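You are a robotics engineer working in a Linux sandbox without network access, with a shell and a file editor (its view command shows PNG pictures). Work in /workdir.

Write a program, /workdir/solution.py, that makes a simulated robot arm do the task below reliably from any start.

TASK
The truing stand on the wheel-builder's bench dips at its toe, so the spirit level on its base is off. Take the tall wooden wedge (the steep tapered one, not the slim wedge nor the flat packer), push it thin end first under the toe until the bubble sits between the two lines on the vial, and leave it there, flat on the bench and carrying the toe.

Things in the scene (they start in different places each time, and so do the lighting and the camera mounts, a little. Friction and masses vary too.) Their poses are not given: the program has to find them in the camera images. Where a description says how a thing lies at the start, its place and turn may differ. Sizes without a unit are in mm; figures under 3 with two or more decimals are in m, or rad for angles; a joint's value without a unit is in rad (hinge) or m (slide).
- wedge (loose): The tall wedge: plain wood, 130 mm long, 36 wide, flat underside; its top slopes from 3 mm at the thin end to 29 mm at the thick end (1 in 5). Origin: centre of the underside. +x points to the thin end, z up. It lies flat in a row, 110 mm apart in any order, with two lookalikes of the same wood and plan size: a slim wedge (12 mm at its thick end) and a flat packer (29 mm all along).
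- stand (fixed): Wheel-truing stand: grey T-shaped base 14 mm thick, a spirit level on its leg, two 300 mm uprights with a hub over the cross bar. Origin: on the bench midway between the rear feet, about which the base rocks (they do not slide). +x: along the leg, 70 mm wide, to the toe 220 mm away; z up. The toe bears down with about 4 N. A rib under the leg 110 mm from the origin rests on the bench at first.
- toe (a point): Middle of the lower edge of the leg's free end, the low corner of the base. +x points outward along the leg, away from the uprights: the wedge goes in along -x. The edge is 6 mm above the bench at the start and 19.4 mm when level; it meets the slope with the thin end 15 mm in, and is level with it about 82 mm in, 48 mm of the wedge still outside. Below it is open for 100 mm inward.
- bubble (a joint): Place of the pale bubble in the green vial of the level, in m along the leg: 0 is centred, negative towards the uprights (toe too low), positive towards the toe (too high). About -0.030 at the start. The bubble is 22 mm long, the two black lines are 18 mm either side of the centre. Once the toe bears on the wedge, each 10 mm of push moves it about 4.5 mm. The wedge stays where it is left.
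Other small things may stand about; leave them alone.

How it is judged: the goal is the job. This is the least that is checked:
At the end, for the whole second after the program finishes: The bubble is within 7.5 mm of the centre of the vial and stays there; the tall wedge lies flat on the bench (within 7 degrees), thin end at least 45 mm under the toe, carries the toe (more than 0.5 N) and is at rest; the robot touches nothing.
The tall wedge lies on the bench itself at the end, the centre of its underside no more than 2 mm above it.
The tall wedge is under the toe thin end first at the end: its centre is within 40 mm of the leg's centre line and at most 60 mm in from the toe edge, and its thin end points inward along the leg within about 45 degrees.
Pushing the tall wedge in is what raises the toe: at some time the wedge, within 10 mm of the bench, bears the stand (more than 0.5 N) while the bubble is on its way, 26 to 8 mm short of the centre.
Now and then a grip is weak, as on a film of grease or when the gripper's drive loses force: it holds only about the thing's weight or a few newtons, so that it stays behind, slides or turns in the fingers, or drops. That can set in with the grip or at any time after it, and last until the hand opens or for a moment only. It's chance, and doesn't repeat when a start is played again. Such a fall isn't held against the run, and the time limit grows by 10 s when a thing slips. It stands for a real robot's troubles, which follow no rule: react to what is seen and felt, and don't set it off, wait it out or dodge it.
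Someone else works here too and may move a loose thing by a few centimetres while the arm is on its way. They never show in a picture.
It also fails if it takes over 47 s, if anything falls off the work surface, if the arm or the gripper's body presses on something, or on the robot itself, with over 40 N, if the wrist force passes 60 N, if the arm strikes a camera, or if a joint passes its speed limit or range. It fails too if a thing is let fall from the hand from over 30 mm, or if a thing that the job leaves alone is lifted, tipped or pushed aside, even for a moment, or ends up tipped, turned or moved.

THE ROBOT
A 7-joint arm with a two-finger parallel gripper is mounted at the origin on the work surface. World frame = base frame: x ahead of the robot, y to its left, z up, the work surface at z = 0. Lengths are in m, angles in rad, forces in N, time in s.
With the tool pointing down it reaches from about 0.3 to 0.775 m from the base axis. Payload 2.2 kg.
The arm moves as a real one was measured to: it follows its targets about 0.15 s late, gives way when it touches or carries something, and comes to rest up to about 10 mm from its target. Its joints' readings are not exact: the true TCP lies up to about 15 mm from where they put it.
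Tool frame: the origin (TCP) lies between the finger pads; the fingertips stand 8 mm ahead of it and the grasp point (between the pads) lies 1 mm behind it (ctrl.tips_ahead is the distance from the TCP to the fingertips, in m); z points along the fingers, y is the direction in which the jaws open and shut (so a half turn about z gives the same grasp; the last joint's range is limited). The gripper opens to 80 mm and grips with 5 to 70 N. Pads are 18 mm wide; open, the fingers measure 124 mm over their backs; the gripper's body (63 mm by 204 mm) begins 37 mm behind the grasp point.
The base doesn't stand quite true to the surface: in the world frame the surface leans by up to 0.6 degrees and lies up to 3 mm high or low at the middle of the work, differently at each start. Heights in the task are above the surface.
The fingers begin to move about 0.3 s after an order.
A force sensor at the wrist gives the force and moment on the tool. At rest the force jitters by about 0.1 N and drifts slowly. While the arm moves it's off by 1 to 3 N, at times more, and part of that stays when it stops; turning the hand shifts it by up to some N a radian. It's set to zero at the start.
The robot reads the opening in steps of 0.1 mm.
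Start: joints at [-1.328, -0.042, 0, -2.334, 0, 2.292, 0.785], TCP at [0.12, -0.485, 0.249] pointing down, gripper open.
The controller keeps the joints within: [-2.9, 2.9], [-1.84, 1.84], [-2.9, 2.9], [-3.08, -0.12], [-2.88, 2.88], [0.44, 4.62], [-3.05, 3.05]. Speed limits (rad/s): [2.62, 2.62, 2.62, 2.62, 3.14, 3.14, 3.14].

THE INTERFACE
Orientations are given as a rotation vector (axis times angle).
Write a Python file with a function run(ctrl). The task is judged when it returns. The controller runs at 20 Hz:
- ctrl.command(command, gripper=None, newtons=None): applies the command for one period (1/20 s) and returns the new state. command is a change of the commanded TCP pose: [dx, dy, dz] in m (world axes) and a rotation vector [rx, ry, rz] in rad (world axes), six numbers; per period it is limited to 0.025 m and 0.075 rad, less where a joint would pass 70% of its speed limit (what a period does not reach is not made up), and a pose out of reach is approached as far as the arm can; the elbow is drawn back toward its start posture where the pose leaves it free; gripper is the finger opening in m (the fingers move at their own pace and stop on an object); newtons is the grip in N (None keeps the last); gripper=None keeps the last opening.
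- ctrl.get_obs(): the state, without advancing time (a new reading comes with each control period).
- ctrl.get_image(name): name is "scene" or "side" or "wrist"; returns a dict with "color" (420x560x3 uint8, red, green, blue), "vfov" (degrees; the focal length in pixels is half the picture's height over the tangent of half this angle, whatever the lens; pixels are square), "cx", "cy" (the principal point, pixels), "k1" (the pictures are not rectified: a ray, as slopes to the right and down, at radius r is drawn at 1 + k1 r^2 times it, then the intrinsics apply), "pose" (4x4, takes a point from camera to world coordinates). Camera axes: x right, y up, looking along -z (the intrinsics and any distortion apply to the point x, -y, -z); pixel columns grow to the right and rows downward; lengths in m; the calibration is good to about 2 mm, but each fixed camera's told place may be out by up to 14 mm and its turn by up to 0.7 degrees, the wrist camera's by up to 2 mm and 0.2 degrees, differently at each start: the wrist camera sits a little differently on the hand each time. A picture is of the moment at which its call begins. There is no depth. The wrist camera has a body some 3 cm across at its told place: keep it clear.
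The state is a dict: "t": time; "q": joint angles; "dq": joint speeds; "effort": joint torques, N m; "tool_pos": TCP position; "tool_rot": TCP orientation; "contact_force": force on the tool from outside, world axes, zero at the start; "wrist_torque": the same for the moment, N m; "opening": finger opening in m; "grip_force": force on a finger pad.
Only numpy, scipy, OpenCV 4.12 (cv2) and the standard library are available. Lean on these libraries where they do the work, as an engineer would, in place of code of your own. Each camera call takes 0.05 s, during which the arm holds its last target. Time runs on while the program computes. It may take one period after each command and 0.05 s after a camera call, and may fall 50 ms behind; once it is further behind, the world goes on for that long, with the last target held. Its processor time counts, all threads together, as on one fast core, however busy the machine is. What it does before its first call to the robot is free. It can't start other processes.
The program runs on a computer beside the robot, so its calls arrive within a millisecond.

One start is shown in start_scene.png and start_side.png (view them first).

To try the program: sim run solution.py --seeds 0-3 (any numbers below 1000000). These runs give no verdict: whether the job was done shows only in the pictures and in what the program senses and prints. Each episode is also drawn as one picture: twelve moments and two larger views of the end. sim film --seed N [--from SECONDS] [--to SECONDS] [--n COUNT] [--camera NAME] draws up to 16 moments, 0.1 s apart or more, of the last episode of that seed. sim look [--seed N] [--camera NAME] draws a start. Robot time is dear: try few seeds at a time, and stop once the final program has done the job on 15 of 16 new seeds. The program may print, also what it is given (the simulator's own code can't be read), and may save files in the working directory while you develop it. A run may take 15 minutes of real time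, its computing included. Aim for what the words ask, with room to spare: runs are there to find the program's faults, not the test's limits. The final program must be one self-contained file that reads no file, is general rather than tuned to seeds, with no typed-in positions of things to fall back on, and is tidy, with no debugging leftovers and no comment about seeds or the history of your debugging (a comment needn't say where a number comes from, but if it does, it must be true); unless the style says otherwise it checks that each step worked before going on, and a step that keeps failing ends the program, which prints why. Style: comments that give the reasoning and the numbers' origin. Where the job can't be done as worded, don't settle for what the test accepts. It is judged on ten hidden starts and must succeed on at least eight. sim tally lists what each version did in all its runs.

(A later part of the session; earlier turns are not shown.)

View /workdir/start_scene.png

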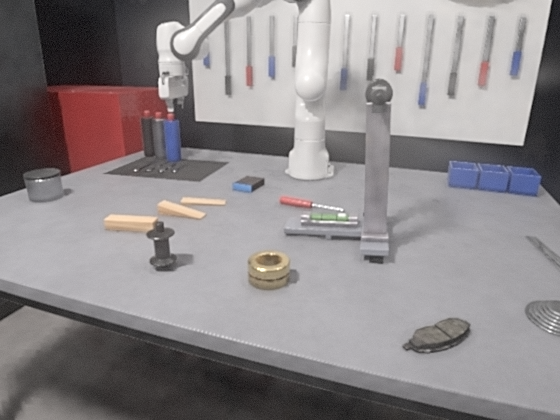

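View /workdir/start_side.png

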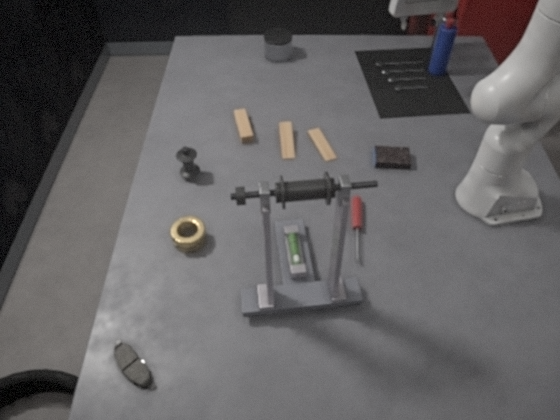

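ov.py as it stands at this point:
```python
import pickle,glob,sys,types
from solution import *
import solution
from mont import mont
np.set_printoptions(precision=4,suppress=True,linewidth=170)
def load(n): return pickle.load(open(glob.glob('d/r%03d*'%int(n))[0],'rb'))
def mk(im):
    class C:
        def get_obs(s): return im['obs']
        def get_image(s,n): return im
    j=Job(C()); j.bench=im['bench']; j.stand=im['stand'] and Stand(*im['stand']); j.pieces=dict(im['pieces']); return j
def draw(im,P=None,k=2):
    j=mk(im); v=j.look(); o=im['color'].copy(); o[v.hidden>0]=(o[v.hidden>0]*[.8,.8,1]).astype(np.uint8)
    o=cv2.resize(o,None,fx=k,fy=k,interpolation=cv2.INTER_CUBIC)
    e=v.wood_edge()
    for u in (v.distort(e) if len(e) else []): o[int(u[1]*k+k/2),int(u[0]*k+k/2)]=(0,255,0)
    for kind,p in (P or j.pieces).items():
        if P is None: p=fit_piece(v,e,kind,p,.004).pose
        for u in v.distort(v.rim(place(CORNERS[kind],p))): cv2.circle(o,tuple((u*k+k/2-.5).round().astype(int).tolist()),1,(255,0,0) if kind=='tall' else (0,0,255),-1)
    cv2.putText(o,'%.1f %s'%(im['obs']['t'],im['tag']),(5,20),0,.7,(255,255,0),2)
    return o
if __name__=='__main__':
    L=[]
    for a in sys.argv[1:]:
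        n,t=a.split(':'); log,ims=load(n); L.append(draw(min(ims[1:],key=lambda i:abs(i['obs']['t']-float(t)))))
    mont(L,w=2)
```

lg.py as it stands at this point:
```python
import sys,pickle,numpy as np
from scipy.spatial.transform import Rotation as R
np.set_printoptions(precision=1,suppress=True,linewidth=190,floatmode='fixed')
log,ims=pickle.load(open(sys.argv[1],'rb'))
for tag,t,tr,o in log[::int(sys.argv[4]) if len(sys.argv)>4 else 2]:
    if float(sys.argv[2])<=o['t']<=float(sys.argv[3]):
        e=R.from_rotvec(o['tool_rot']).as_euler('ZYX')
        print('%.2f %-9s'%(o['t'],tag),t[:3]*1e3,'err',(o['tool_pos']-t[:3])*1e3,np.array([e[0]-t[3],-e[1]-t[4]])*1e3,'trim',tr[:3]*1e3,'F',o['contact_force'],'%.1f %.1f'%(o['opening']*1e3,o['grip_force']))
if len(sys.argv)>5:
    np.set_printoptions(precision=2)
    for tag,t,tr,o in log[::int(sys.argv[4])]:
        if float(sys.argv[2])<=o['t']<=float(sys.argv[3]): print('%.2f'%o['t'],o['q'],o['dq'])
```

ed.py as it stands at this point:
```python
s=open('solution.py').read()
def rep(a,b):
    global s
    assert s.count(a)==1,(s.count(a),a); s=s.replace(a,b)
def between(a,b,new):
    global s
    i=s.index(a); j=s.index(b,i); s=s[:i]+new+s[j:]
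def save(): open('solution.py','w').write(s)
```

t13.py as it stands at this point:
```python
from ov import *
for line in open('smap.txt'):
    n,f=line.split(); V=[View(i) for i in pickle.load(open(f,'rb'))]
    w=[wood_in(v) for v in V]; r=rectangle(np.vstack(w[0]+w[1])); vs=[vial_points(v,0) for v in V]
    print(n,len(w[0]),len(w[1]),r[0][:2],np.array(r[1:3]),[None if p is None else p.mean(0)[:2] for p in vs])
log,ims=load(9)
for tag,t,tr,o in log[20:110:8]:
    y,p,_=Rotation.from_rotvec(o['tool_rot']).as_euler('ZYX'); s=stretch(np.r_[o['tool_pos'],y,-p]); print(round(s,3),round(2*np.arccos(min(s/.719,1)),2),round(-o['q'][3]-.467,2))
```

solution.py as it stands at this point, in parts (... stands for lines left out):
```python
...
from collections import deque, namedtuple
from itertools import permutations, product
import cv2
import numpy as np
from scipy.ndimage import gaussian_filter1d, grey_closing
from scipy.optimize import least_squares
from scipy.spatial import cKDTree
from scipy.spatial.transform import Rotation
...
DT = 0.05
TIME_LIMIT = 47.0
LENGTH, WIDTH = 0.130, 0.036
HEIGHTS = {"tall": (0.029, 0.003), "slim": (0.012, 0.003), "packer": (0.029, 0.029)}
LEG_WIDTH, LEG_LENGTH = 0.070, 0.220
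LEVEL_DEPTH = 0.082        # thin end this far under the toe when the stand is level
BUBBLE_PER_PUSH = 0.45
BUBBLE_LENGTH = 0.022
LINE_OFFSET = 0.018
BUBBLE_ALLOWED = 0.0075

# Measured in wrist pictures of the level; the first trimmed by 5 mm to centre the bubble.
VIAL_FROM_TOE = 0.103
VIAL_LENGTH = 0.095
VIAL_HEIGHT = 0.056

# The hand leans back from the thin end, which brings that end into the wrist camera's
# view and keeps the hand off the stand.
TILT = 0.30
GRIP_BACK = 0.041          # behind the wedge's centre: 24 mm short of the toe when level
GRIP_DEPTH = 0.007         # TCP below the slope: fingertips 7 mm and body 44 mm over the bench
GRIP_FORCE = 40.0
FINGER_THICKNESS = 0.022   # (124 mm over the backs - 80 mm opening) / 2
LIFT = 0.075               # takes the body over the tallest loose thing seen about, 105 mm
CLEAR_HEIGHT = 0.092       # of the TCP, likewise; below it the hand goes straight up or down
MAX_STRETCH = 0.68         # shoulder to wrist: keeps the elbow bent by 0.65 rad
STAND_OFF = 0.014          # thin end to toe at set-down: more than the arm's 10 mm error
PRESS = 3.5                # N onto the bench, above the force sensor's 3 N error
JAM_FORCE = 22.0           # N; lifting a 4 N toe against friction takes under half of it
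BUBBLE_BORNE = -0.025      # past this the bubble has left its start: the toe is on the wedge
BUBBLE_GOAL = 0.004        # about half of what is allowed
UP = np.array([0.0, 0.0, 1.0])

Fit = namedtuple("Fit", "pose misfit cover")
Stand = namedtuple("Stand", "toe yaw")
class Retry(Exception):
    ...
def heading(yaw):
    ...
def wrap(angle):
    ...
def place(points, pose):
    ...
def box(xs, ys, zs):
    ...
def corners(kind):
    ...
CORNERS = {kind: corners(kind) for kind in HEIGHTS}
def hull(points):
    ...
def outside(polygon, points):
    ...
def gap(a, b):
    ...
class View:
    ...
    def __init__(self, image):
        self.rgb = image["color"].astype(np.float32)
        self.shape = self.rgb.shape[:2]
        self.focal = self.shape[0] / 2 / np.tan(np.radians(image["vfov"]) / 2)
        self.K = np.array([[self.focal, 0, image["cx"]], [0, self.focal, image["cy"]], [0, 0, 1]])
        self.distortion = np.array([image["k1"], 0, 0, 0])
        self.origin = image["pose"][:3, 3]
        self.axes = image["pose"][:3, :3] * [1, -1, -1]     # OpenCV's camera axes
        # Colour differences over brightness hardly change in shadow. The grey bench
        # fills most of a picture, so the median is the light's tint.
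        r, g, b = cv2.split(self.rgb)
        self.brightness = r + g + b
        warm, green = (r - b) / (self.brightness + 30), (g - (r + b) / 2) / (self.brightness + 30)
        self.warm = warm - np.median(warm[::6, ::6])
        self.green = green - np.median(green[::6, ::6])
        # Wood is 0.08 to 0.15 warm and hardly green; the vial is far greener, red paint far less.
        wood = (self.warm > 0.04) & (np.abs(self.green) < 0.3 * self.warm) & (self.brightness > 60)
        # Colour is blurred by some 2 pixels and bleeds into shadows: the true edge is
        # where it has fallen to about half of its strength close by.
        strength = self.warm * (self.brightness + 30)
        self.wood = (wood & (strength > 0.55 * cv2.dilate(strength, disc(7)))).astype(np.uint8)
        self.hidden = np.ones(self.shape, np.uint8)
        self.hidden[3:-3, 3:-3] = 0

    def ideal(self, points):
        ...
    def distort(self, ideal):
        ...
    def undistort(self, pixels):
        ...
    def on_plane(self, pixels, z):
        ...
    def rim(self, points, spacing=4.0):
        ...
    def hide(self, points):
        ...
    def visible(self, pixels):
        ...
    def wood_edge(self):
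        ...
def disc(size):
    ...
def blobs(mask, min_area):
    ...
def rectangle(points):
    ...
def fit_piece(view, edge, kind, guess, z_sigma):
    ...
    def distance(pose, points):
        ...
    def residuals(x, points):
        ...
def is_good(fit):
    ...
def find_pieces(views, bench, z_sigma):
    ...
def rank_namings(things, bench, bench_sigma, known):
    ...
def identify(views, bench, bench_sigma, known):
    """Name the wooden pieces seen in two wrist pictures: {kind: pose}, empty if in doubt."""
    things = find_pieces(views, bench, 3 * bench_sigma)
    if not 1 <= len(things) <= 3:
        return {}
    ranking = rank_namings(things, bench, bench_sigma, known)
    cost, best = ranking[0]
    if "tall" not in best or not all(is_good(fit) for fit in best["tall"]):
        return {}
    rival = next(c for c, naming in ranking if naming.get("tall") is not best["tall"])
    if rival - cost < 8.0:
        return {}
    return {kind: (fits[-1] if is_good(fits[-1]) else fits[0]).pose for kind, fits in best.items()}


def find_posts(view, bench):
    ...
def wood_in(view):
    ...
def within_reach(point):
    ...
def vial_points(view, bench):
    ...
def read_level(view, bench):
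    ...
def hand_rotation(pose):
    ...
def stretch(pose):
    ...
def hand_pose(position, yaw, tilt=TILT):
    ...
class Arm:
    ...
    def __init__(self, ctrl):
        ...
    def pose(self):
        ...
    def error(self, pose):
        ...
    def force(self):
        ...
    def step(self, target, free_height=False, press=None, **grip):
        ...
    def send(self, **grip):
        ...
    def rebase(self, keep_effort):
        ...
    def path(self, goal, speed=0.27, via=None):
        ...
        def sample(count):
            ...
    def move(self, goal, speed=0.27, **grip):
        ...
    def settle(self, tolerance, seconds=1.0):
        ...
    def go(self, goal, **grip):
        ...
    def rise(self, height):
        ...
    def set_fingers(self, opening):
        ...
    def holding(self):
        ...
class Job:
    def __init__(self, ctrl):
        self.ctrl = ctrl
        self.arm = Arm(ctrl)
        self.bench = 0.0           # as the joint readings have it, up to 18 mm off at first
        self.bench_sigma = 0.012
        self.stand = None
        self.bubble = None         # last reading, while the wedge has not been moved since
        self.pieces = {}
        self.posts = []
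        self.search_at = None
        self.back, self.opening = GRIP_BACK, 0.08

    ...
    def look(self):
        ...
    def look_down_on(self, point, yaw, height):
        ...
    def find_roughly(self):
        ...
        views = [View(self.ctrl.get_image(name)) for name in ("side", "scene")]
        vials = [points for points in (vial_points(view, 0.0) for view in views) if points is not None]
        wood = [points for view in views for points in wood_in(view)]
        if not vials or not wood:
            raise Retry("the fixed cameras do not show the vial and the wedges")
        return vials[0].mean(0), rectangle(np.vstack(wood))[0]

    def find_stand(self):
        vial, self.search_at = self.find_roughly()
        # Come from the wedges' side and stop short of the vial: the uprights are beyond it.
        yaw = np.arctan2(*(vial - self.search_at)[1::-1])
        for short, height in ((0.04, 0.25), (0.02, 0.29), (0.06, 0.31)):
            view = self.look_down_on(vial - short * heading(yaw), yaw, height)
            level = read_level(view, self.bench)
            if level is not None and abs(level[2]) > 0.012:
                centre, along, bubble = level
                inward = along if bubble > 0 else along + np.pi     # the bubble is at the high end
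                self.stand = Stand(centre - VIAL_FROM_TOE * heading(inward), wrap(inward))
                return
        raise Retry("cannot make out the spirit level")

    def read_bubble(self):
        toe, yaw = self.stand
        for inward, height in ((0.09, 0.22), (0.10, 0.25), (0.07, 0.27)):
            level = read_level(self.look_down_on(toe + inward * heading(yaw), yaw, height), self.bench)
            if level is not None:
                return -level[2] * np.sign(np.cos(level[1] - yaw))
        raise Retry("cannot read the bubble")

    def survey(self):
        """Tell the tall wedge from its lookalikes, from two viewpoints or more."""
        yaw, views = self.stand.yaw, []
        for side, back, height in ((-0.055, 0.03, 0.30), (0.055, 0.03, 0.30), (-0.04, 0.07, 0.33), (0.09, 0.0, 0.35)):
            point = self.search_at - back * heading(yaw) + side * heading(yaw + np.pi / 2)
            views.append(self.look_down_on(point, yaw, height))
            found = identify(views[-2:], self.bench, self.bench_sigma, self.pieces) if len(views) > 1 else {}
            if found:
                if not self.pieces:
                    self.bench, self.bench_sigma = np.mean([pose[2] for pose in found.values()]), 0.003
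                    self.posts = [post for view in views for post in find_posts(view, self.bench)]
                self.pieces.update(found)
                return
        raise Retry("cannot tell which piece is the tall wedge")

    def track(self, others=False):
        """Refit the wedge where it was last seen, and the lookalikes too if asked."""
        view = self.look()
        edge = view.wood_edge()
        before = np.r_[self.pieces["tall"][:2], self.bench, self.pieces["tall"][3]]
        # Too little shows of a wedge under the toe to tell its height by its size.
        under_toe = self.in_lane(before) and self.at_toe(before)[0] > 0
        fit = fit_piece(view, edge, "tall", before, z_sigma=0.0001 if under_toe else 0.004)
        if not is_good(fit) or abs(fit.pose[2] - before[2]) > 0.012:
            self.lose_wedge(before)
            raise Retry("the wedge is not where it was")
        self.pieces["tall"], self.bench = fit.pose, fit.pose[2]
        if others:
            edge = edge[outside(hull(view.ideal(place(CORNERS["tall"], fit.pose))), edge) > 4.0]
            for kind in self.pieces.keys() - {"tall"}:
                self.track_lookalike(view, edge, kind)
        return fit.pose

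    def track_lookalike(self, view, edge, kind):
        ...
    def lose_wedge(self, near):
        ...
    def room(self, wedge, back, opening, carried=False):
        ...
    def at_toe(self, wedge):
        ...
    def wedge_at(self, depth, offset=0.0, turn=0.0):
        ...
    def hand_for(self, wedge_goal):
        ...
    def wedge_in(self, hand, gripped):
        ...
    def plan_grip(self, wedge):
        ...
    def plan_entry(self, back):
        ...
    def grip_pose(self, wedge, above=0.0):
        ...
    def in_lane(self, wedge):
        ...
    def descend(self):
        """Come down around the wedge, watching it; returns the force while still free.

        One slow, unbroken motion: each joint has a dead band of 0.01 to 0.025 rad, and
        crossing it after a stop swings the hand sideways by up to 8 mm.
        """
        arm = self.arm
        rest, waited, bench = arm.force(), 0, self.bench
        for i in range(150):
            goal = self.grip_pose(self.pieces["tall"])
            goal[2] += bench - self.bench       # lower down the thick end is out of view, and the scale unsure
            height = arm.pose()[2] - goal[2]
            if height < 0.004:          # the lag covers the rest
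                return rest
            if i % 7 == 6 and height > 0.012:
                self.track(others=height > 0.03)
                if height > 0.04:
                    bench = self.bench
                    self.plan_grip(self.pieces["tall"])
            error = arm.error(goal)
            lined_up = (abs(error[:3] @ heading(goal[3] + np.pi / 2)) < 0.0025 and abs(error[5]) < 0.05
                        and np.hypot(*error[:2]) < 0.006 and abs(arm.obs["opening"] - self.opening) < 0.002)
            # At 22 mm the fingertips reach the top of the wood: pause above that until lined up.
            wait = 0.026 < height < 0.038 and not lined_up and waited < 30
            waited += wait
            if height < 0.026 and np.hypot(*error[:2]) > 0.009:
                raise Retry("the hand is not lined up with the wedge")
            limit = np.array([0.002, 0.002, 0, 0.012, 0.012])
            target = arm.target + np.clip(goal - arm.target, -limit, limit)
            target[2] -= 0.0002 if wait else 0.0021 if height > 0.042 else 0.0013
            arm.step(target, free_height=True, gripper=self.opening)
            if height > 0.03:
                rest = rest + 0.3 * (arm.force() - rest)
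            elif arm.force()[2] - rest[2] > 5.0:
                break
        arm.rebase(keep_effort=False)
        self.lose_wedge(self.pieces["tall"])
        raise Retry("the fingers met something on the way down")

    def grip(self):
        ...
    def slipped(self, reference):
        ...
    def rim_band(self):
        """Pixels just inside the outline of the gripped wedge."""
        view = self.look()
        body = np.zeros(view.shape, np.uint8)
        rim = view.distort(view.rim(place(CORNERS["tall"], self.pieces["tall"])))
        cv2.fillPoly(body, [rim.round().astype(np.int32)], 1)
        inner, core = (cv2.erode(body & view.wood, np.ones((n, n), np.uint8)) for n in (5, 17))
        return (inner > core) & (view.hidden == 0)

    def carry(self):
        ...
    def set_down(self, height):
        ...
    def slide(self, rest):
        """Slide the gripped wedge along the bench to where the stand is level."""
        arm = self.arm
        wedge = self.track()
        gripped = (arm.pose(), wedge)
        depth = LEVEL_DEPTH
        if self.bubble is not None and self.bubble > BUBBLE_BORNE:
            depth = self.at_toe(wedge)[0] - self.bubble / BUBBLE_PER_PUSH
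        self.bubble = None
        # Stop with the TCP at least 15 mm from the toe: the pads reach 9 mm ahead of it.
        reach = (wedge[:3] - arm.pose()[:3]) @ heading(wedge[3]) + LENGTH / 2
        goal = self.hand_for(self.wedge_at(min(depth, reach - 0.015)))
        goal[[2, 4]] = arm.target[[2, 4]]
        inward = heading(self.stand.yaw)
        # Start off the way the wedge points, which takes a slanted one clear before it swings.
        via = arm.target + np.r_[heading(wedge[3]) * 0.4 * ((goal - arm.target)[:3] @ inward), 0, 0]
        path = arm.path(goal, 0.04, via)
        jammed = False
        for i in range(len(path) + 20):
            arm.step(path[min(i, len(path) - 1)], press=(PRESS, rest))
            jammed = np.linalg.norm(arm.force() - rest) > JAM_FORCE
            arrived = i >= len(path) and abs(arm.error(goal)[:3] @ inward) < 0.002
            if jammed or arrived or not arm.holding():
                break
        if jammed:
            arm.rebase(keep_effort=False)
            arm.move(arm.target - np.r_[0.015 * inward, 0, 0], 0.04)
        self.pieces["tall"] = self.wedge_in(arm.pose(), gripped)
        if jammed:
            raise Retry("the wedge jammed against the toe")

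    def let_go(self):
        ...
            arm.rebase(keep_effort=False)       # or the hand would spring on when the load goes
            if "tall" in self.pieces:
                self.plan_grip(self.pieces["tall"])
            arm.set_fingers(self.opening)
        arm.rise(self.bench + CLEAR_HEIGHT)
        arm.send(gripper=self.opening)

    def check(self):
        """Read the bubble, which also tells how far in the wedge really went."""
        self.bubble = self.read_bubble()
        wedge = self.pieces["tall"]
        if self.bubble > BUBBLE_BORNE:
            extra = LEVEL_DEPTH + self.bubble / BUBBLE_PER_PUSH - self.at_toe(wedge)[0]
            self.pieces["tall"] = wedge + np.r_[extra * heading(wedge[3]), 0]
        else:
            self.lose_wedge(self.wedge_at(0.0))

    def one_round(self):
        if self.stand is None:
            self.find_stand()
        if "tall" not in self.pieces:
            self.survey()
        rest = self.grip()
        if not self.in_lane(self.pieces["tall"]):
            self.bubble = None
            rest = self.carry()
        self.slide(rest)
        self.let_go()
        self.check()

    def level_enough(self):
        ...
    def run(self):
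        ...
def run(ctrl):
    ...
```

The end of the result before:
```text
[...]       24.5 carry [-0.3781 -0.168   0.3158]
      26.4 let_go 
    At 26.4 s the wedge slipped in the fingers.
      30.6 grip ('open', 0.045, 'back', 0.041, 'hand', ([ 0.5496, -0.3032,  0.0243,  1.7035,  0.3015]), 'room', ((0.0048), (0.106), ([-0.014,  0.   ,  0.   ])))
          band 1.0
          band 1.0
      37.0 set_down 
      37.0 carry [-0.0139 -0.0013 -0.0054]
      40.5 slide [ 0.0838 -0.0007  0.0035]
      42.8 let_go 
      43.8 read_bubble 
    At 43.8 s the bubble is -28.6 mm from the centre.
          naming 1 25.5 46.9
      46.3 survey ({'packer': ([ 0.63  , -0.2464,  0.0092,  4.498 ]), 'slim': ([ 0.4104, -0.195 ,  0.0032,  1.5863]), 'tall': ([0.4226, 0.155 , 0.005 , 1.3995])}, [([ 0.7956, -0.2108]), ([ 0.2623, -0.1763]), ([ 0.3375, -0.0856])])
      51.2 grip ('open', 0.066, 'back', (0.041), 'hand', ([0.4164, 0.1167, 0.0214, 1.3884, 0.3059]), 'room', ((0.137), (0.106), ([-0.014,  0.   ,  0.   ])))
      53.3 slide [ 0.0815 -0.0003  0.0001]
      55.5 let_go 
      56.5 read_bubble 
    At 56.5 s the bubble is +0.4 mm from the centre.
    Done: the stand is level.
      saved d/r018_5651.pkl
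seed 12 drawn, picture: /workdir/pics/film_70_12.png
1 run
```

```bash
cd /workdir; python3 - <<'E'
from ov import *
for n in (17,18,16):
    log,ims=load(n); print(n,[(round(o['t'],2),round(o['grip_force'],1)) for tag,t,tr,o in log if tag in('carry','set_down') and o['grip_force']<38 and o['opening']>.03])
E
python3 lg.py d/r016* 13.5 16 3; python3 lg.py d/r017* 11.6 13.3 2; python3 ov.py 15:27.5 15:32.9 16:6.3 16:15.6
```

View /workdir/m.png

View /workdir/pics/film_68_10.png

```text
17 [(11.93, 11.1), (11.97, 10.2), (12.03, 10.1), (12.07, 10.1), (12.12, 10.1), (12.18, 10.1), (12.22, 10.1), (12.28, 10.1), (12.32, 10.1), (22.38, 0.0), (22.43, 0.0), (22.48, 0.0), (22.52, 0.0), (22.57, 0.0), (22.62, 0.0), (22.68, 0.0), (22.73, 0.0)]
18 [(12.62, 6.2), (12.67, 5.7), (12.72, 5.6), (12.77, 5.6), (12.82, 5.6), (12.87, 5.6), (12.92, 5.6), (12.97, 5.6), (13.02, 5.6), (13.07, 5.6), (13.12, 5.6), (13.17, 5.4), (21.12, 9.8), (21.17, 9.3), (21.22, 9.3), (21.27, 9.3), (21.32, 9.3), (21.37, 9.3), (21.42, 9.3), (21.47, 9.3), (21.52, 9.3)]
16 []
13.55 carry     [ 527.7 -122.1   94.4] err [  9.2 -17.3  -3.8] [-25.2  44.6] trim [-2.5  0.8  1.6] F [ 1.6  0.7 -0.3] 35.7 40.0
13.75 set_down  [ 526.6 -117.0   94.4] err [ 2.5  2.8 -3.2] [ 2.6 26.0] trim [-4.9 -4.2  4.1] F [ 0.6  1.7 -0.8] 35.7 40.0
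13.90 set_down  [ 526.6 -117.0   94.4] err [-0.9 -1.1 -0.4] [-1.7  6.6] trim [-3.9 -4.4  4.5] F [ 0.4 -0.0 -1.0] 35.7 40.0
14.05 set_down  [ 526.6 -117.0   86.8] err [-1.8 -3.6  9.1] [-4.5  1.0] trim [-2.4 -0.5  3.6] F [ 0.6 -0.5 -0.4] 35.7 40.0
14.20 set_down  [ 526.6 -117.0   75.4] err [-4.0 -0.6 17.5] [-2.0  1.6] trim [-0.8  0.4  3.5] F [ 0.2 -0.5 -0.1] 35.7 40.0
14.35 set_down  [ 526.6 -117.0   64.0] err [-4.6  2.2 19.5] [-1.3 -0.6] trim [ 2.0 -1.5  3.5] F [ 0.4  0.6 -0.1] 35.7 40.0
14.50 set_down  [ 526.6 -117.0   52.6] err [-4.7  1.5 18.1] [-8.0 -2.7] trim [ 4.1 -3.0  3.5] F [ 0.2 -0.2 -1.5] 35.7 40.0
14.65 set_down  [ 526.6 -117.0   41.2] err [-3.0 -0.3 18.1] [-14.3  -1.6] trim [ 5.6 -2.6  3.5] F [ 0.4 -0.1 -1.0] 35.7 40.0
14.80 set_down  [ 526.6 -117.0   31.1] err [-1.1 -0.0 17.3] [-10.8   1.5] trim [ 5.5 -2.0  3.5] F [ 0.1 -0.3 -2.2] 35.7 40.0
14.95 set_down  [ 526.6 -117.0   25.0] err [-0.4  1.0 13.2] [-5.5  2.7] trim [ 5.3 -2.6  3.5] F [ 0.4 -0.4  3.7] 35.7 40.0
15.10 set_down  [ 526.6 -117.0   21.7] err [ 0.6  0.7 13.8] [-0.5  4.4] trim [ 4.7 -3.1  3.5] F [ 0.4 -0.0  4.1] 35.7 40.0
15.25 set_down  [ 526.6 -117.0   19.1] err [ 0.5  0.5 15.1] [-0.6  3.8] trim [ 4.3 -3.3  3.5] F [0.0 0.4 4.1] 35.7 40.0
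15.40 set_down  [ 526.6 -117.0   16.7] err [ 0.3  0.2 14.9] [-1.8  2.0] trim [ 4.2 -3.3  3.5] F [ 0.5 -0.1  4.4] 35.7 40.0
15.55 set_down  [ 526.6 -117.0   14.3] err [ 0.1 -0.1 14.8] [-2.9  0.6] trim [ 4.2 -3.2  3.5] F [ 1.0 -0.3  4.3] 35.7 40.0
15.75 let_go    [ 526.7 -117.1   29.0] err [ 0.2 -0.2 -1.7] [ 0.3 -0.2] trim [0.0 0.0 0.0] F [-0.2 -0.2  3.6] 35.7 40.0
15.90 let_go    [ 526.7 -117.1   29.0] err [ 0.4 -0.3 -1.5] [ 0.4 -0.5] trim [0.0 0.0 0.0] F [-0.0 -0.2  2.8] 35.7 40.0
11.68 grip      [ 438.1 -295.2    8.7] err [ 0.8 -0.7  6.6] [ 1.2 -0.5] trim [ 3.6 -4.2  3.1] F [ 0.4  0.2 -0.3] 35.7 39.9
11.78 grip      [ 438.1 -295.2    8.7] err [ 0.8 -0.7  6.6] [ 1.8 -0.4] trim [ 3.6 -4.2  3.1] F [ 0.4  0.1 -0.0] 35.7 39.9
11.97 carry     [ 438.9 -295.9   16.4] err [ 0.0  0.1 -1.1] [1.0 0.3] trim [-2.8  3.5  3.5] F [-0.1  0.0 -0.3] 35.9 10.2
12.07 carry     [ 438.9 -295.9   19.6] err [ 0.8  1.3 -4.2] [2.8 2.0] trim [-2.9  3.2  3.5] F [0.5 0.4 0.0] 35.9 10.1
12.18 carry     [ 438.9 -295.9   24.7] err [ 1.6  2.1 -8.9] [4.5 2.6] trim [-3.6  2.2  3.9] F [-0.1  0.9 -0.5] 35.9 10.1
12.28 carry     [ 438.9 -295.9   31.5] err [  2.2   0.8 -13.4] [ 5.6 -0.7] trim [-4.4  1.6  5.5] F [-0.2  0.1 -0.6] 35.9 10.1
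12.38 carry     [ 438.9 -295.9   39.5] err [  2.8  -1.1 -15.4] [ 5.9 -2.4] trim [-5.5  2.1  7.3] F [-0.3  0.1 -0.8] 35.7 40.0
12.47 carry     [ 438.9 -295.9   48.3] err [  2.9  -2.2 -14.7] [ 4.9 -1.2] trim [-6.5  3.4  8.1] F [-0.0 -0.2 -0.5] 35.7 40.0
12.57 carry     [ 438.9 -295.9   57.3] err [  2.5  -1.8 -12.7] [3.7 1.1] trim [-7.3  4.4  7.3] F [ 0.5 -0.3 -0.3] 35.7 40.0
12.68 carry     [ 438.9 -295.9   66.1] err [  1.5  -0.4 -11.1] [2.8 2.4] trim [-7.7  4.5  5.8] F [-0.3  0.1 -0.6] 35.7 40.0
12.78 carry     [ 438.9 -295.9   74.1] err [  0.4   0.8 -10.5] [2.2 2.0] trim [-7.5  3.8  4.7] F [-0.2  0.4 -0.8] 35.7 40.0
12.88 carry     [ 438.9 -295.9   80.9] err [ -0.1   1.2 -10.3] [1.9 0.8] trim [-7.1  3.1  4.6] F [ 0.0  0.8 -0.1] 35.7 40.0
12.97 carry     [ 438.9 -295.9   86.0] err [ 0.1  1.0 -9.0] [1.8 0.0] trim [-6.9  2.6  5.2] F [ 0.3  0.2 -0.2] 35.7 40.0
13.07 carry     [ 438.9 -295.9   89.2] err [ 0.3  0.5 -6.2] [1.4 0.0] trim [-7.1  2.5  5.8] F [-0.5 -0.2  0.0] 35.7 40.0
13.18 carry     [ 438.9 -295.9   90.3] err [ 0.2  0.2 -2.2] [1.0 0.7] trim [-7.2  2.6  5.9] F [0.2 0.2 0.4] 35.7 40.0
```

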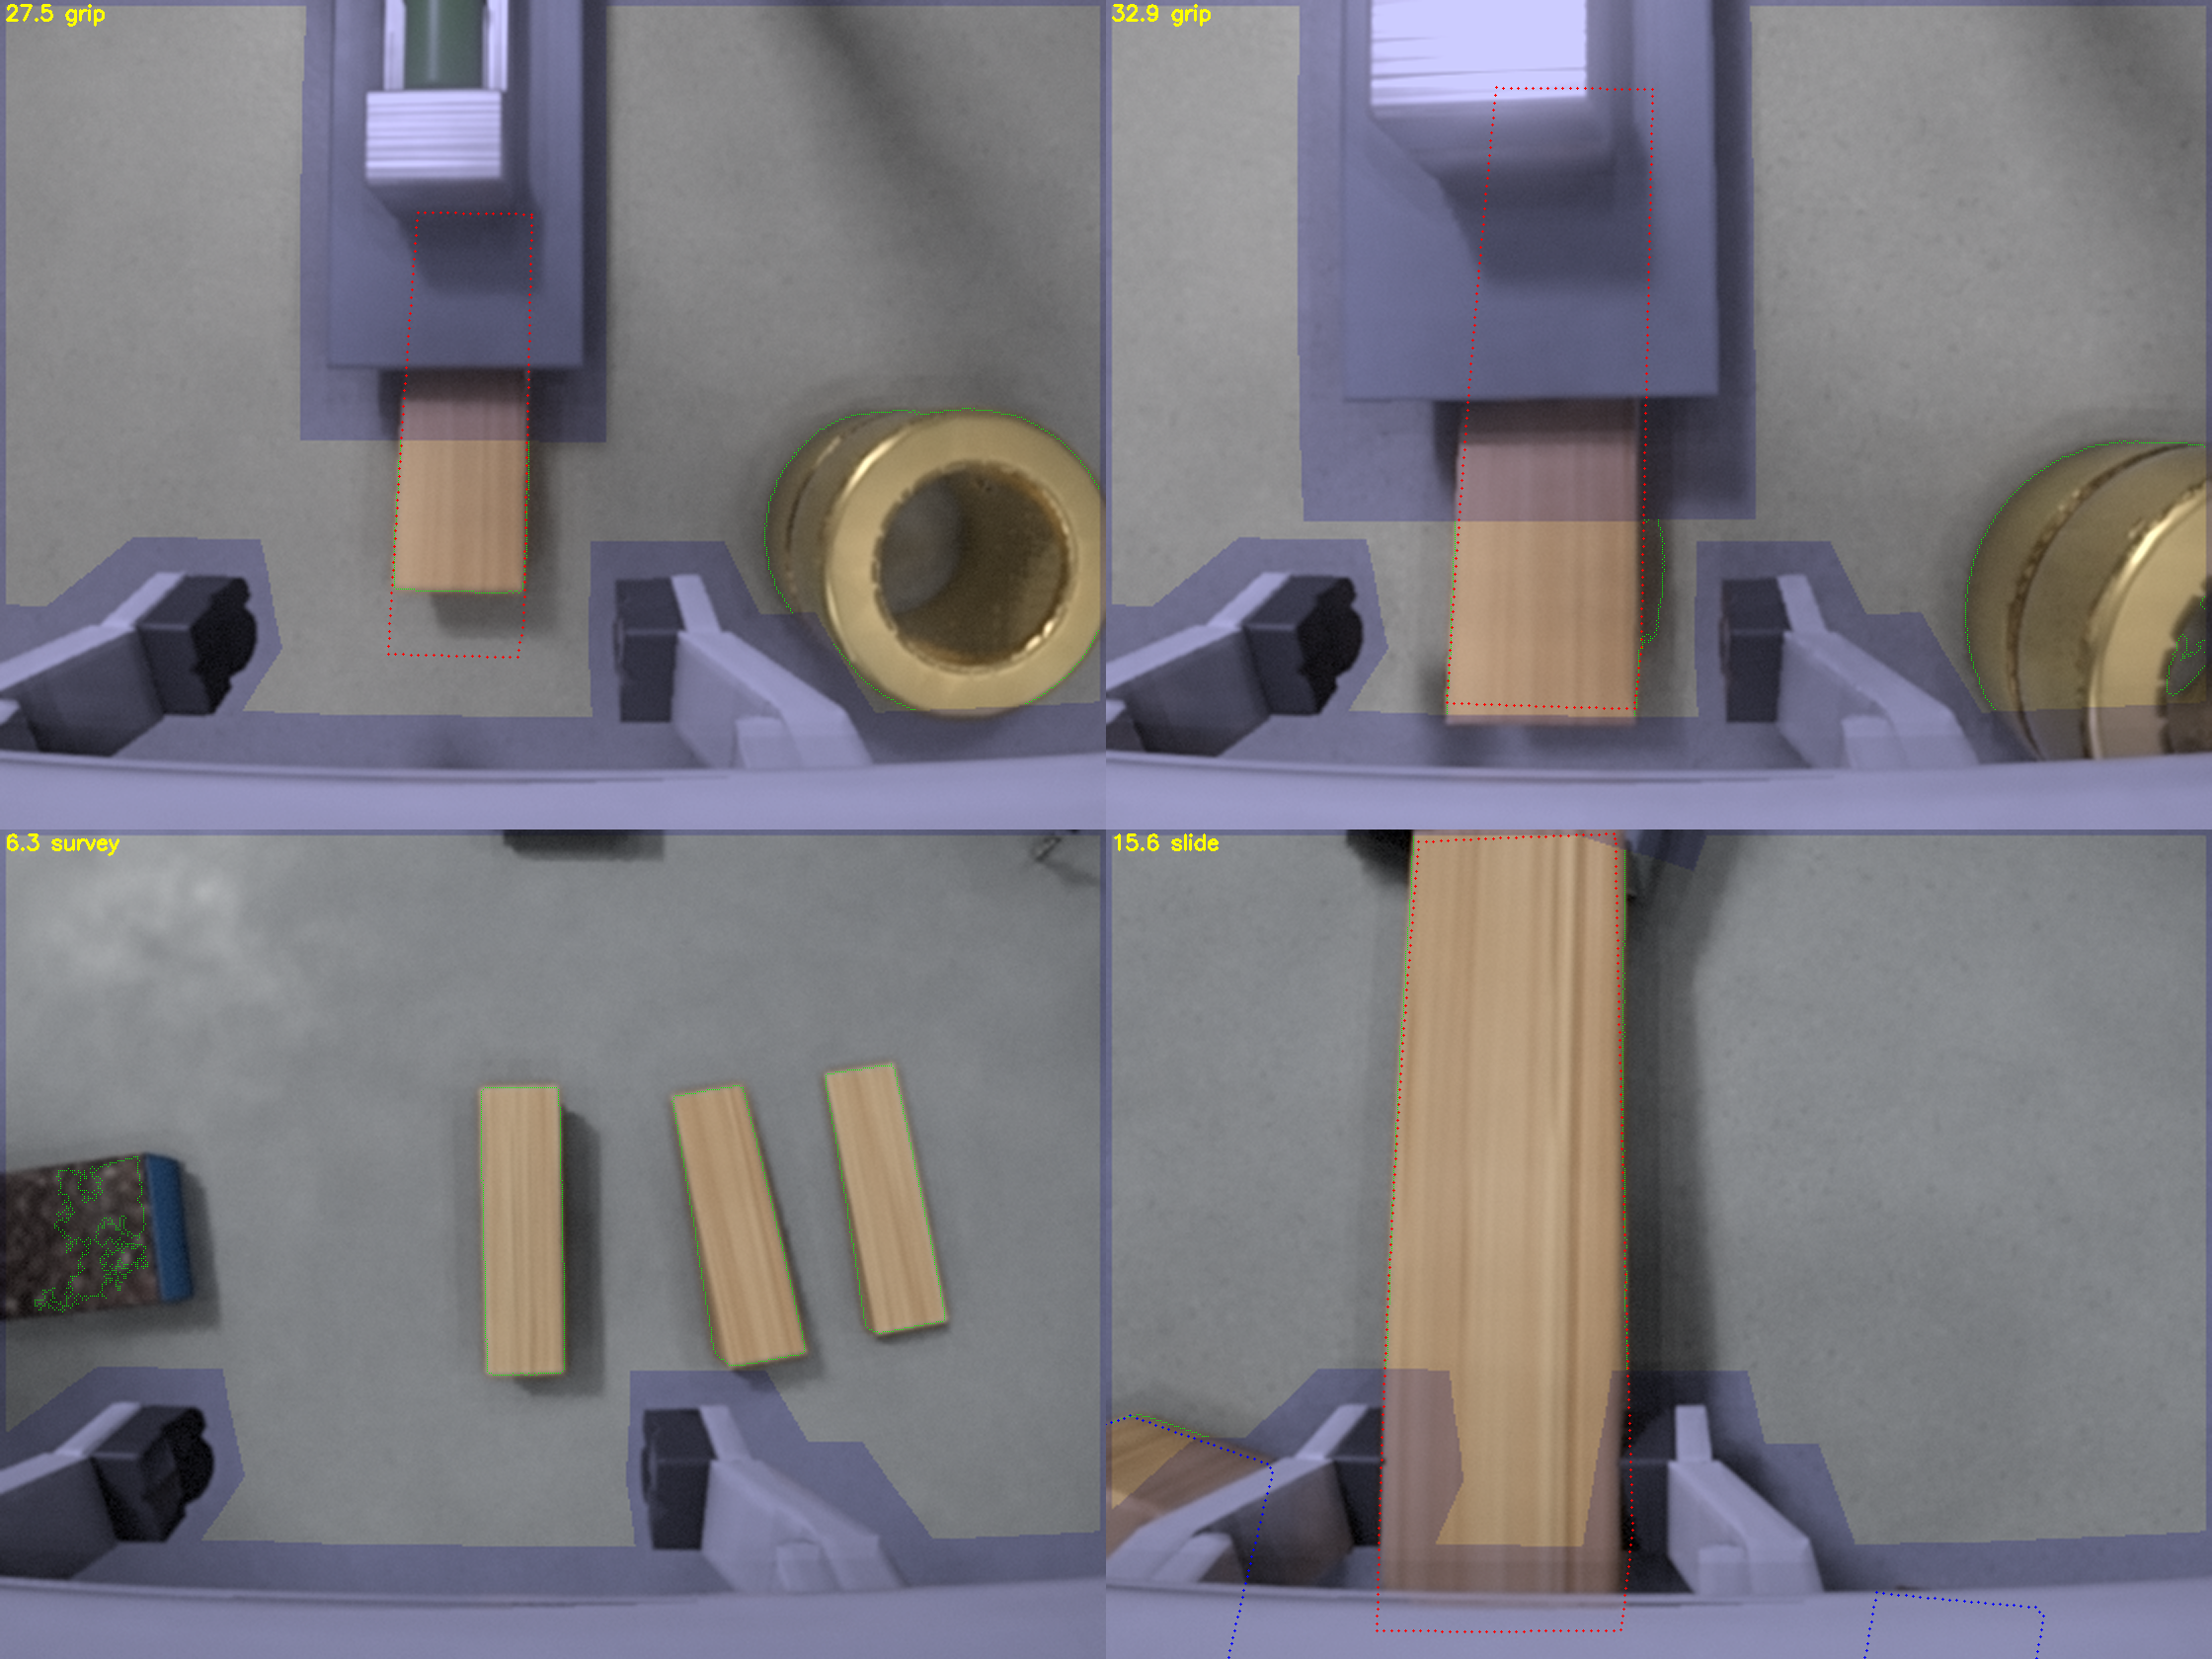

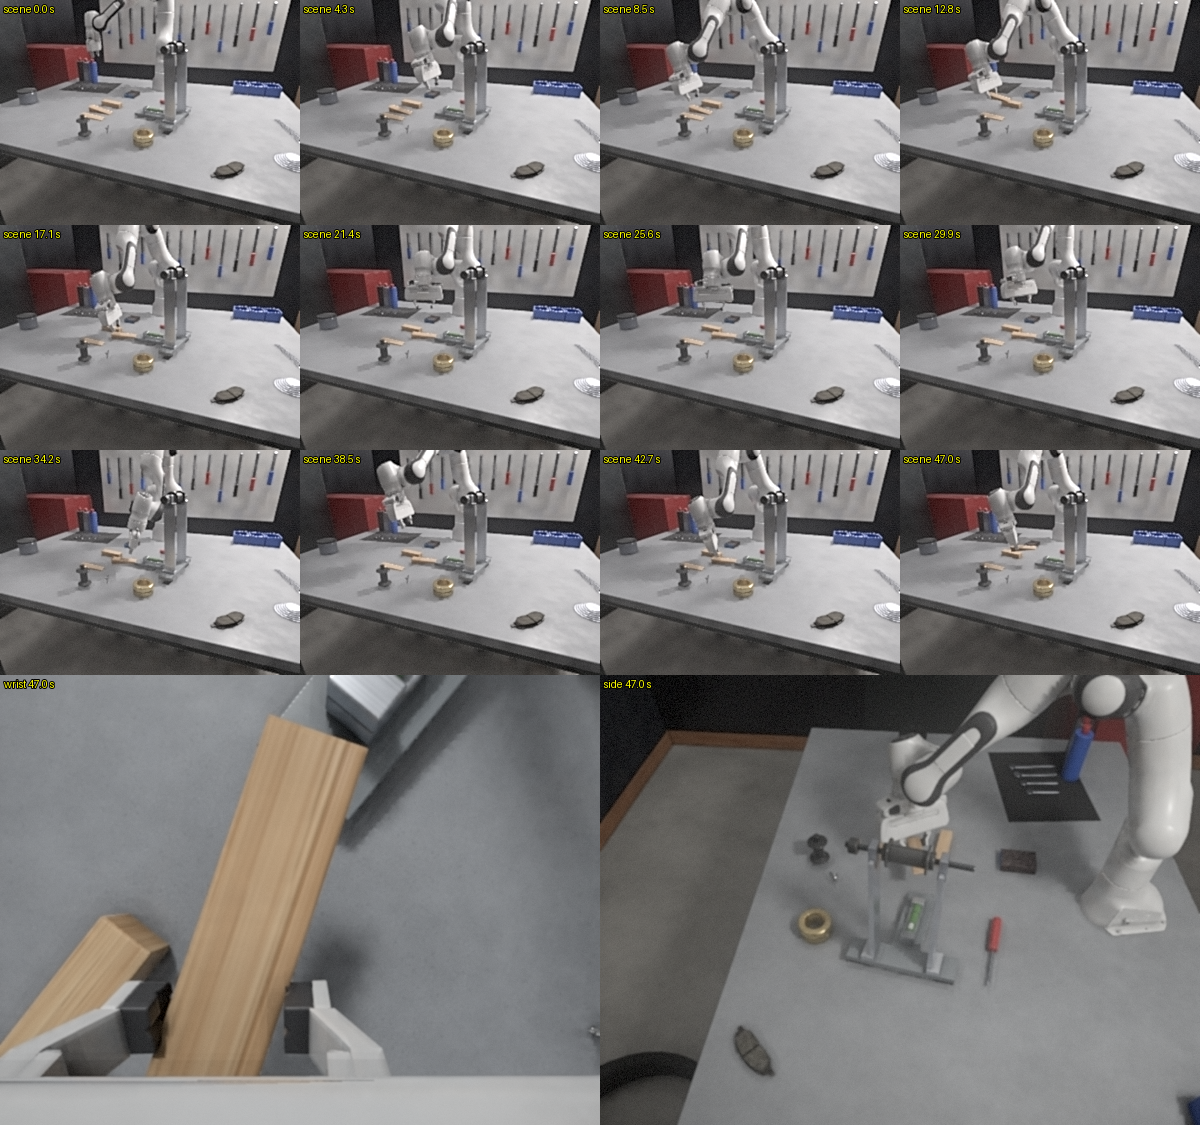

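```bash
cd /workdir; python3 - <<'E'
from ed import *
rep('''# Measured in wrist pictures of the level; the first trimmed by 5 mm to centre the bubble.
VIAL_FROM_TOE = 0.103''','''# Measured in wrist pictures of the level.
VIAL_FROM_TOE = 0.108''')
rep("STAND_OFF = 0.014 ","STAND_OFF = 0.015 ")
rep("PRESS = 3.5 ","EXTRA_PUSH = 0.005         # measured: pushed to LEVEL_DEPTH by sight, the wedge ends this short\nPRESS = 3.5 ")
rep("        depth = LEVEL_DEPTH\n","        depth = LEVEL_DEPTH + EXTRA_PUSH\n")
rep("(self.warm > 0.04)","(self.warm > 0.055)")
rep("# Wood is 0.08 to 0.15 warm and hardly green; the vial is far greener, red paint far less.","# Wood is 0.08 to 0.15 warm, the shadow beside it up to 0.05. It is hardly green: the\n        # vial is far greener, red paint far less.")
rep("if height < 0.004: ","if height < 0.005: ")
between("        view = self.look()\n        edge = view.wood_edge()\n        before","        fit = fit_piece(view, edge, \"tall\"",'''        before = np.r_[self.pieces["tall"][:2], self.bench, self.pieces["tall"][3]]
        # Too little shows of a wedge under the toe to tell its height by its size,
        # and with the fingers down beside it, too little to fit at all.
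        under_toe = self.in_lane(before) and self.at_toe(before)[0] > 0
        if under_toe and self.arm.pose()[2] < self.bench + 0.06:
            return before
        view = self.look()
        edge = view.wood_edge()
''')
between("    def check(self","    def one_round(","")
rep('''        self.check()
''','''        self.bubble = self.read_bubble()
        if self.bubble < BUBBLE_BORNE:          # the fingers slid along and the wedge stayed behind
            self.lose_wedge(self.wedge_at(0.0))
''')
rep('''    rival = next(''','''    if abs(best["tall"][-1].pose[2] - bench) > 4 * bench_sigma:      # it does not lie on the bench
        return {}
    rival = next(''')
save()
E
cat > t15.py <<'E'
from ov import *
R=[]
for n in [0,1,3,4,5,6,7,8,10,11,12,13,14,15,17,18]:
    log,ims=load(n); r=[]
    for i in ims:
        if i['name']=='wrist' and i['tag'] in('grip','slide') and 'tall' in i['pieces'] and not (n==3 and i['obs']['t']>23):
            j=mk(i); v=j.look(); p=i['pieces']['tall']; ut=j.in_lane(p) and j.at_toe(p)[0]>0
            if ut and i['obs']['tool_pos'][2]<j.bench+.06: continue
            f=fit_piece(v,v.wood_edge(),'tall',np.r_[p[:2],j.bench,p[3]],.0001 if ut else .004); r.append((f.misfit,f.cover,i['obs']['t']))
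    r=np.array(r); W=[mk(i).look() for i in ims if i['tag']=='survey'][:2]
    rk=rank_namings(find_pieces(W,0,.036),0,.012,{}); riv=next(c for c,nm in rk if nm.get('tall') is not rk[0][1].get('tall'))
    print(n,len(r),'misfit',np.sort(r[:,0])[-2:].round(2),'cover',np.sort(r[:,1])[:3].round(2),r[r[:,1].argmin(),2].round(1),'naming',len(rk[0][1]),round(rk[0][0]),round(riv),[round(read_level(mk(i).look(),i['bench'])[2]*1e3,1) for i in ims if i['name']=='wrist' and i['tag'] in('find_stand','read_bubble')])
E
python3 t15.py | sed 's/np.float64//g'; python3 t13.py | head -25 | cut -c1-45
```

```text
0 6 misfit [0.73 2.08] cover [0.99 1.   1.  ] 10.6 naming 3 20 47 [(30.1), (0.5)]
1 9 misfit [1.41 1.61] cover [0.99 0.99 1.  ] 7.9 naming 3 28 77 [(30.0), (-0.9)]
3 11 misfit [1.06 1.4 ] cover [0.58 0.99 1.  ] 22.4 naming 3 404 427 [(30.2), (1.2)]
4 10 misfit [0.5  0.53] cover [1. 1. 1.] 8.5 naming 3 42 229 [(30.0), (0.2)]
5 9 misfit [0.58 0.84] cover [1. 1. 1.] 7.9 naming 3 50 176 [(29.8), (0.6)]
6 10 misfit [0.57 0.64] cover [1. 1. 1.] 8.8 naming 3 80 207 [(29.6), (0.7)]
7 10 misfit [0.68 0.76] cover [0.99 1.   1.  ] 9.4 naming 3 122 228 [(30.0), (1.8)]
8 18 misfit [0.99 1.34] cover [0.99 0.99 1.  ] 22.7 naming 3 135 229 [(30.0), (0.9)]
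10 10 misfit [0.62 0.73] cover [1. 1. 1.] 8.4 naming 2 50 186 [(29.9), (3.4)]
11 10 misfit [0.55 0.6 ] cover [1. 1. 1.] 7.8 naming 3 38 172 [(29.9), (-0.6)]
12 10 misfit [0.77 0.77] cover [0.99 1.   1.  ] 9.4 naming 3 92 194 [(30.3), (0.2)]
13 9 misfit [0.59 0.62] cover [1. 1. 1.] 8.7 naming 3 28 111 [(29.6), (-0.4)]
14 28 misfit [0.65 0.67] cover [1. 1. 1.] 8.1 naming 3 73 223 [(30.3), (0.2)]
15 23 misfit [1.72 1.76] cover [0.55 0.88 0.95] 27.5 naming 3 139 151 [(30.1), (7.8)]
17 28 misfit [0.72 0.76] cover [0.99 0.99 0.99] 11.1 naming 3 28 111 [(29.8), (-1.0)]
18 32 misfit [0.79 0.8 ] cover [1. 1. 1.] 9.1 naming 3 129 197 [(29.7), (28.6), (-0.4)]
3 3 3 [ 0.5627 -0.2106] [0.3318 0.2166] [arra
4 3 3 [ 0.4931 -0.2042] [0.3382 0.178 ] [arra
5 3 2 [ 0.5567 -0.208 ] [0.2662 0.1952] [arra
6 3 3 [ 0.5341 -0.2238] [0.3282 0.226 ] [arra
7 3 1 [ 0.5366 -0.2196] [0.2325 0.1722] [arra
8 3 3 [ 0.5393 -0.2518] [0.3341 0.2208] [arra
9 3 2 [ 0.5223 -0.1835] [0.2842 0.1852] [arra
10 3 3 [ 0.5204 -0.1846] [0.2654 0.1717] [arr
11 3 2 [ 0.5201 -0.2514] [0.2851 0.1775] [arr
12 3 2 [ 0.5216 -0.2241] [0.281  0.2066] [arr
13 3 3 [ 0.5405 -0.2306] [0.3005 0.2134] [arr
14 3 2 [ 0.5592 -0.2077] [0.2725 0.1724] [arr
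15 3 2 [ 0.5447 -0.2012] [0.3552 0.2164] [arr
16 3 2 [ 0.5583 -0.1919] [0.3116 0.2041] [arr
17 3 2 [ 0.5351 -0.2429] [0.3599 0.1741] [arr
18 3 2 [ 0.545  -0.2059] [0.3382 0.1843] [arr
19 3 2 [ 0.5492 -0.1898] [0.2704 0.1904] [arr
20 3 2 [ 0.5171 -0.2446] [0.2949 0.1947] [arr
21 3 2 [ 0.4932 -0.2394] [0.3487 0.1789] [arr
22 3 3 [ 0.5612 -0.2258] [0.2909 0.1886] [arr
23 3 2 [ 0.5358 -0.2181] [0.3296 0.2004] [arr
24 3 2 [ 0.5579 -0.1923] [0.2426 0.2049] [arr
25 3 2 [ 0.4949 -0.1973] [0.344  0.2075] [arr
26 2 3 [ 0.5374 -0.2041] [0.3393 0.1846] [arr
27 3 1 [ 0.5534 -0.2402] [0.3095 0.1703] [arr
```

```bash
cd /workdir; python3 - <<'E'
from ed import *
rep('''        if not is_good(fit) or abs(''','''        if not (is_good(fit) or self.poor_light and fit.cover > 0.6) or abs(''')
rep('''                self.pieces.update(found)
''','''                elif np.linalg.norm(found["tall"][:2] - self.search_at[:2]) < 0.006:
                    self.poor_light = True      # it had not moved: glare or shadow may have spoilt its outline
                self.pieces.update(found)
''')
rep("        self.search_at = None\n","        self.search_at = None\n        self.poor_light = False\n")
save()
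E
mk(){ cat solution.py dbg_tail.py > $1.py; cat >> $1.py; }
mk fa <<'E'
EXTRA_PUSH -= .02
E
mk fb <<'E'
EXTRA_PUSH += .012
BUBBLE_GOAL=.002
E
mk fc <<'E'
_c=Rec.command
def c(s,cmd,**k):
    s.n=getattr(s,'n',0)+(s.tag=='carry')
    if s.n==44: k=dict(gripper=.044); s.n+=1
    if s.n==49: k=dict(gripper=0.); s.n+=1
    return _c(s,cmd,**k)
Rec.command=c
E
for a in fa:9 fb:10 fc:13; do sim run ${a%:*}.py --seeds ${a#*:} | sed 's/np.float64//g; s/array//g'; done
```

```text
seed 9: ran (35.53 s, 0.53 s of it while the program computed)
  peaks (forces smoothed over 0.04 s; joint_speed as a share of its limit): {'wrist_N': 8.78, 'joint_speed': 0.47}; upsets: ['wedge was moved 22 mm at 6.5 s']
  printed:
      3.8 find_stand [0.6273 0.1577 0.0624 1.7264]
          naming 3 145.7 152.8
          naming 3 24.1 104.2
      8.4 survey ({'packer': ([ 0.619 , -0.2241,  0.004 ,  1.3844]), 'slim': ([ 0.5396, -0.2101,  0.0037,  1.1566]), 'tall': ([ 0.4094, -0.221 ,  0.0044,  1.3785])}, [([ 0.7703, -0.1696]), ([ 0.2795, -0.1643]), ([ 0.7727, -0.1653])])
          track [ 0.4114 -0.2163  0.0045  1.3859] 1.29 0.93
          track [ 0.4115 -0.2169  0.0059  1.3848] 0.8 0.9
          track [ 0.4121 -0.2177  0.006   1.4016] 1.63 0.92
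      13.6 grip ('open', 0.066, 'back', 0.053000000000000005, 'hand', ([ 0.4024, -0.269 ,  0.0241,  1.3924,  0.301 ]), 'room', ((0.018), (0.1115), ([-0.015,  0.   ,  0.   ])))
          band 1.0
          band 1.0
      20.4 set_down 
      20.4 carry [-0.0154  0.0001  0.0028]
          track [0.6398 0.0783 0.0053 1.7294] 1.15 0.94
      23.0 slide [ 0.0677 -0.      0.    ]
      25.1 let_go 
      26.1 read_bubble 
    At 26.1 s the bubble is -7.2 mm from the centre.
      30.4 grip ('open', 0.066, 'back', (0.041), 'hand', ([0.635 , 0.122 , 0.023 , 1.721 , 0.3019]), 'room', ((0.203), (0.1231), ([-0.015,  0.   ,  0.   ])))
      31.0 slide [0.0835 0.0007 0.0141]
      33.2 let_go 
      34.2 read_bubble 
    At 34.2 s the bubble is +1.0 mm from the centre.
    Done: the stand is level.
      saved d/r019_3418.pkl
seed 9 drawn, picture: /workdir/pics/film_71_9.png
1 run
seed 10: ran (32.13 s, 0.23 s of it while the program computed)
  peaks (forces smoothed over 0.04 s; joint_speed as a share of its limit): {'wrist_N': 9.02, 'joint_speed': 0.47}
  printed:
      3.8 find_stand [ 0.5019 -0.0034  0.0625  1.3857]
          naming 3 27.7 107.2
      6.3 survey ({'tall': ([ 0.5394, -0.2096,  0.0049,  1.5536]), 'packer': ([ 0.4396, -0.1963,  0.0033,  4.5465]), 'slim': ([ 0.6164, -0.2126,  0.0056,  1.561 ])}, [([ 0.775 , -0.1256]), ([ 0.2397, -0.1639])])
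      11.3 grip ('open', 0.055, 'back', 0.041, 'hand', ([ 0.5398, -0.2503,  0.0209,  1.5499,  0.3   ]), 'room', ((0.0117), (0.0134), ([-0.0203, -0.012 ,  0.3   ])))
          band 1.0
          band 1.0
      15.9 set_down 
      15.9 carry [-0.0202 -0.0123  0.3016]
      19.7 slide [ 0.0917 -0.0004 -0.0007]
      21.9 let_go 
      22.9 read_bubble 
    At 22.9 s the bubble is +2.5 mm from the centre.
      27.1 grip ('open', 0.066, 'back', (0.04979866284653955), 'hand', ([ 0.4997, -0.0267,  0.022 ,  1.3816,  0.308 ]), 'room', ((0.0788), (0.0132), ([-0.0203, -0.012 ,  0.3   ])))
      27.6 slide [ 0.0869 -0.0013 -0.0015]
      29.8 let_go 
      30.8 read_bubble 
    At 30.8 s the bubble is -0.1 mm from the centre.
    Done: the stand is level.
      saved d/r020_3078.pkl
seed 10 drawn, picture: /workdir/pics/film_72_10.png
1 run
seed 13: ran (22.25 s, 0.55 s of it while the program computed)
  peaks (forces smoothed over 0.04 s; joint_speed as a share of its limit): {'wrist_N': 4.02, 'joint_speed': 0.5}; upsets: ['wedge was moved 32 mm at 1.5 s']
  printed:
      3.6 find_stand [0.5785 0.0159 0.0637 1.44  ]
          naming 3 120.6 182.6
      6.3 survey ({'slim': ([ 0.528 , -0.2765,  0.0034,  1.6256]), 'tall': ([ 0.4134, -0.2504,  0.0077,  1.7274]), 'packer': ([ 0.653 , -0.2137,  0.0052,  4.8754])}, [([ 0.8297, -0.1583]), ([ 0.2799, -0.1837])])
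      11.3 grip ('open', 0.066, 'back', 0.041, 'hand', ([ 0.4216, -0.2882,  0.0217,  1.7417,  0.2997]), 'room', ((0.0318), (0.0282), ([-0.015,  0.   ,  0.   ])))
          band 1.0
          not holding
      14.3 set_down 
      14.3 carry 
      14.4 let_go 
    At 14.4 s the wedge slipped in the fingers.
          naming 3 119.6 241.6
      16.4 survey ({'slim': ([ 0.5268, -0.2254,  0.007 ,  1.6164]), 'packer': ([ 0.6555, -0.2122,  0.0064,  1.7338]), 'tall': ([ 0.4644, -0.1486,  0.0066,  1.7711])}, [([ 0.8297, -0.1583]), ([ 0.2799, -0.1837])])
      17.9 grip ('open', 0.045, 'back', 0.041, 'hand', ([ 0.4792, -0.1908,  0.0972,  1.7853,  0.2955]), 'room', ((-0.0118), (0.0292), ([-0.015,  0.   ,  0.   ])))
      17.9 let_go 
    At 17.9 s there is no room for the hand without pushing something aside.
      18.6 grip ('open', 0.045, 'back', 0.041, 'hand', ([ 0.4725, -0.1888,  0.0971,  1.771 ,  0.3007]), 'room', ((-0.0121), (0.0292), ([-0.015,  0.   ,  0.   ])))
      18.7 let_go 
    At 18.7 s there is no room for the hand without pushing something aside.
      19.4 grip ('open', 0.045, 'back', 0.041, 'hand', ([ 0.4725, -0.1888,  0.0972,  1.7637,  0.3006]), 'room', ((-0.0121), (0.0292), ([-0.015,  0.   ,  0.   ])))
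      19.4 let_go 
    At 19.4 s there is no room for the hand without pushing something aside.
      20.1 grip ('open', 0.045, 'back', 0.041, 'hand', ([ 0.4721, -0.1878,  0.0973,  1.7633,  0.3011]), 'room', ((-0.012), (0.0292), ([-0.015,  0.   ,  0.   ])))
      20.2 let_go 
    At 20.2 s there is no room for the hand without pushing something aside.
      20.9 grip ('open', 0.045, 'back', 0.041, 'hand', ([ 0.472 , -0.1877,  0.0972,  1.7609,  0.3007]), 'room', ((-0.012), (0.0292), ([-0.015,  0.   ,  0.   ])))
      20.9 let_go 
    At 20.9 s there is no room for the hand without pushing something aside.
    Giving up: there is no room for the hand without pushing something aside.
      saved d/r021_2095.pkl
seed 13 drawn, picture: /workdir/pics/film_73_13.png
1 run
```

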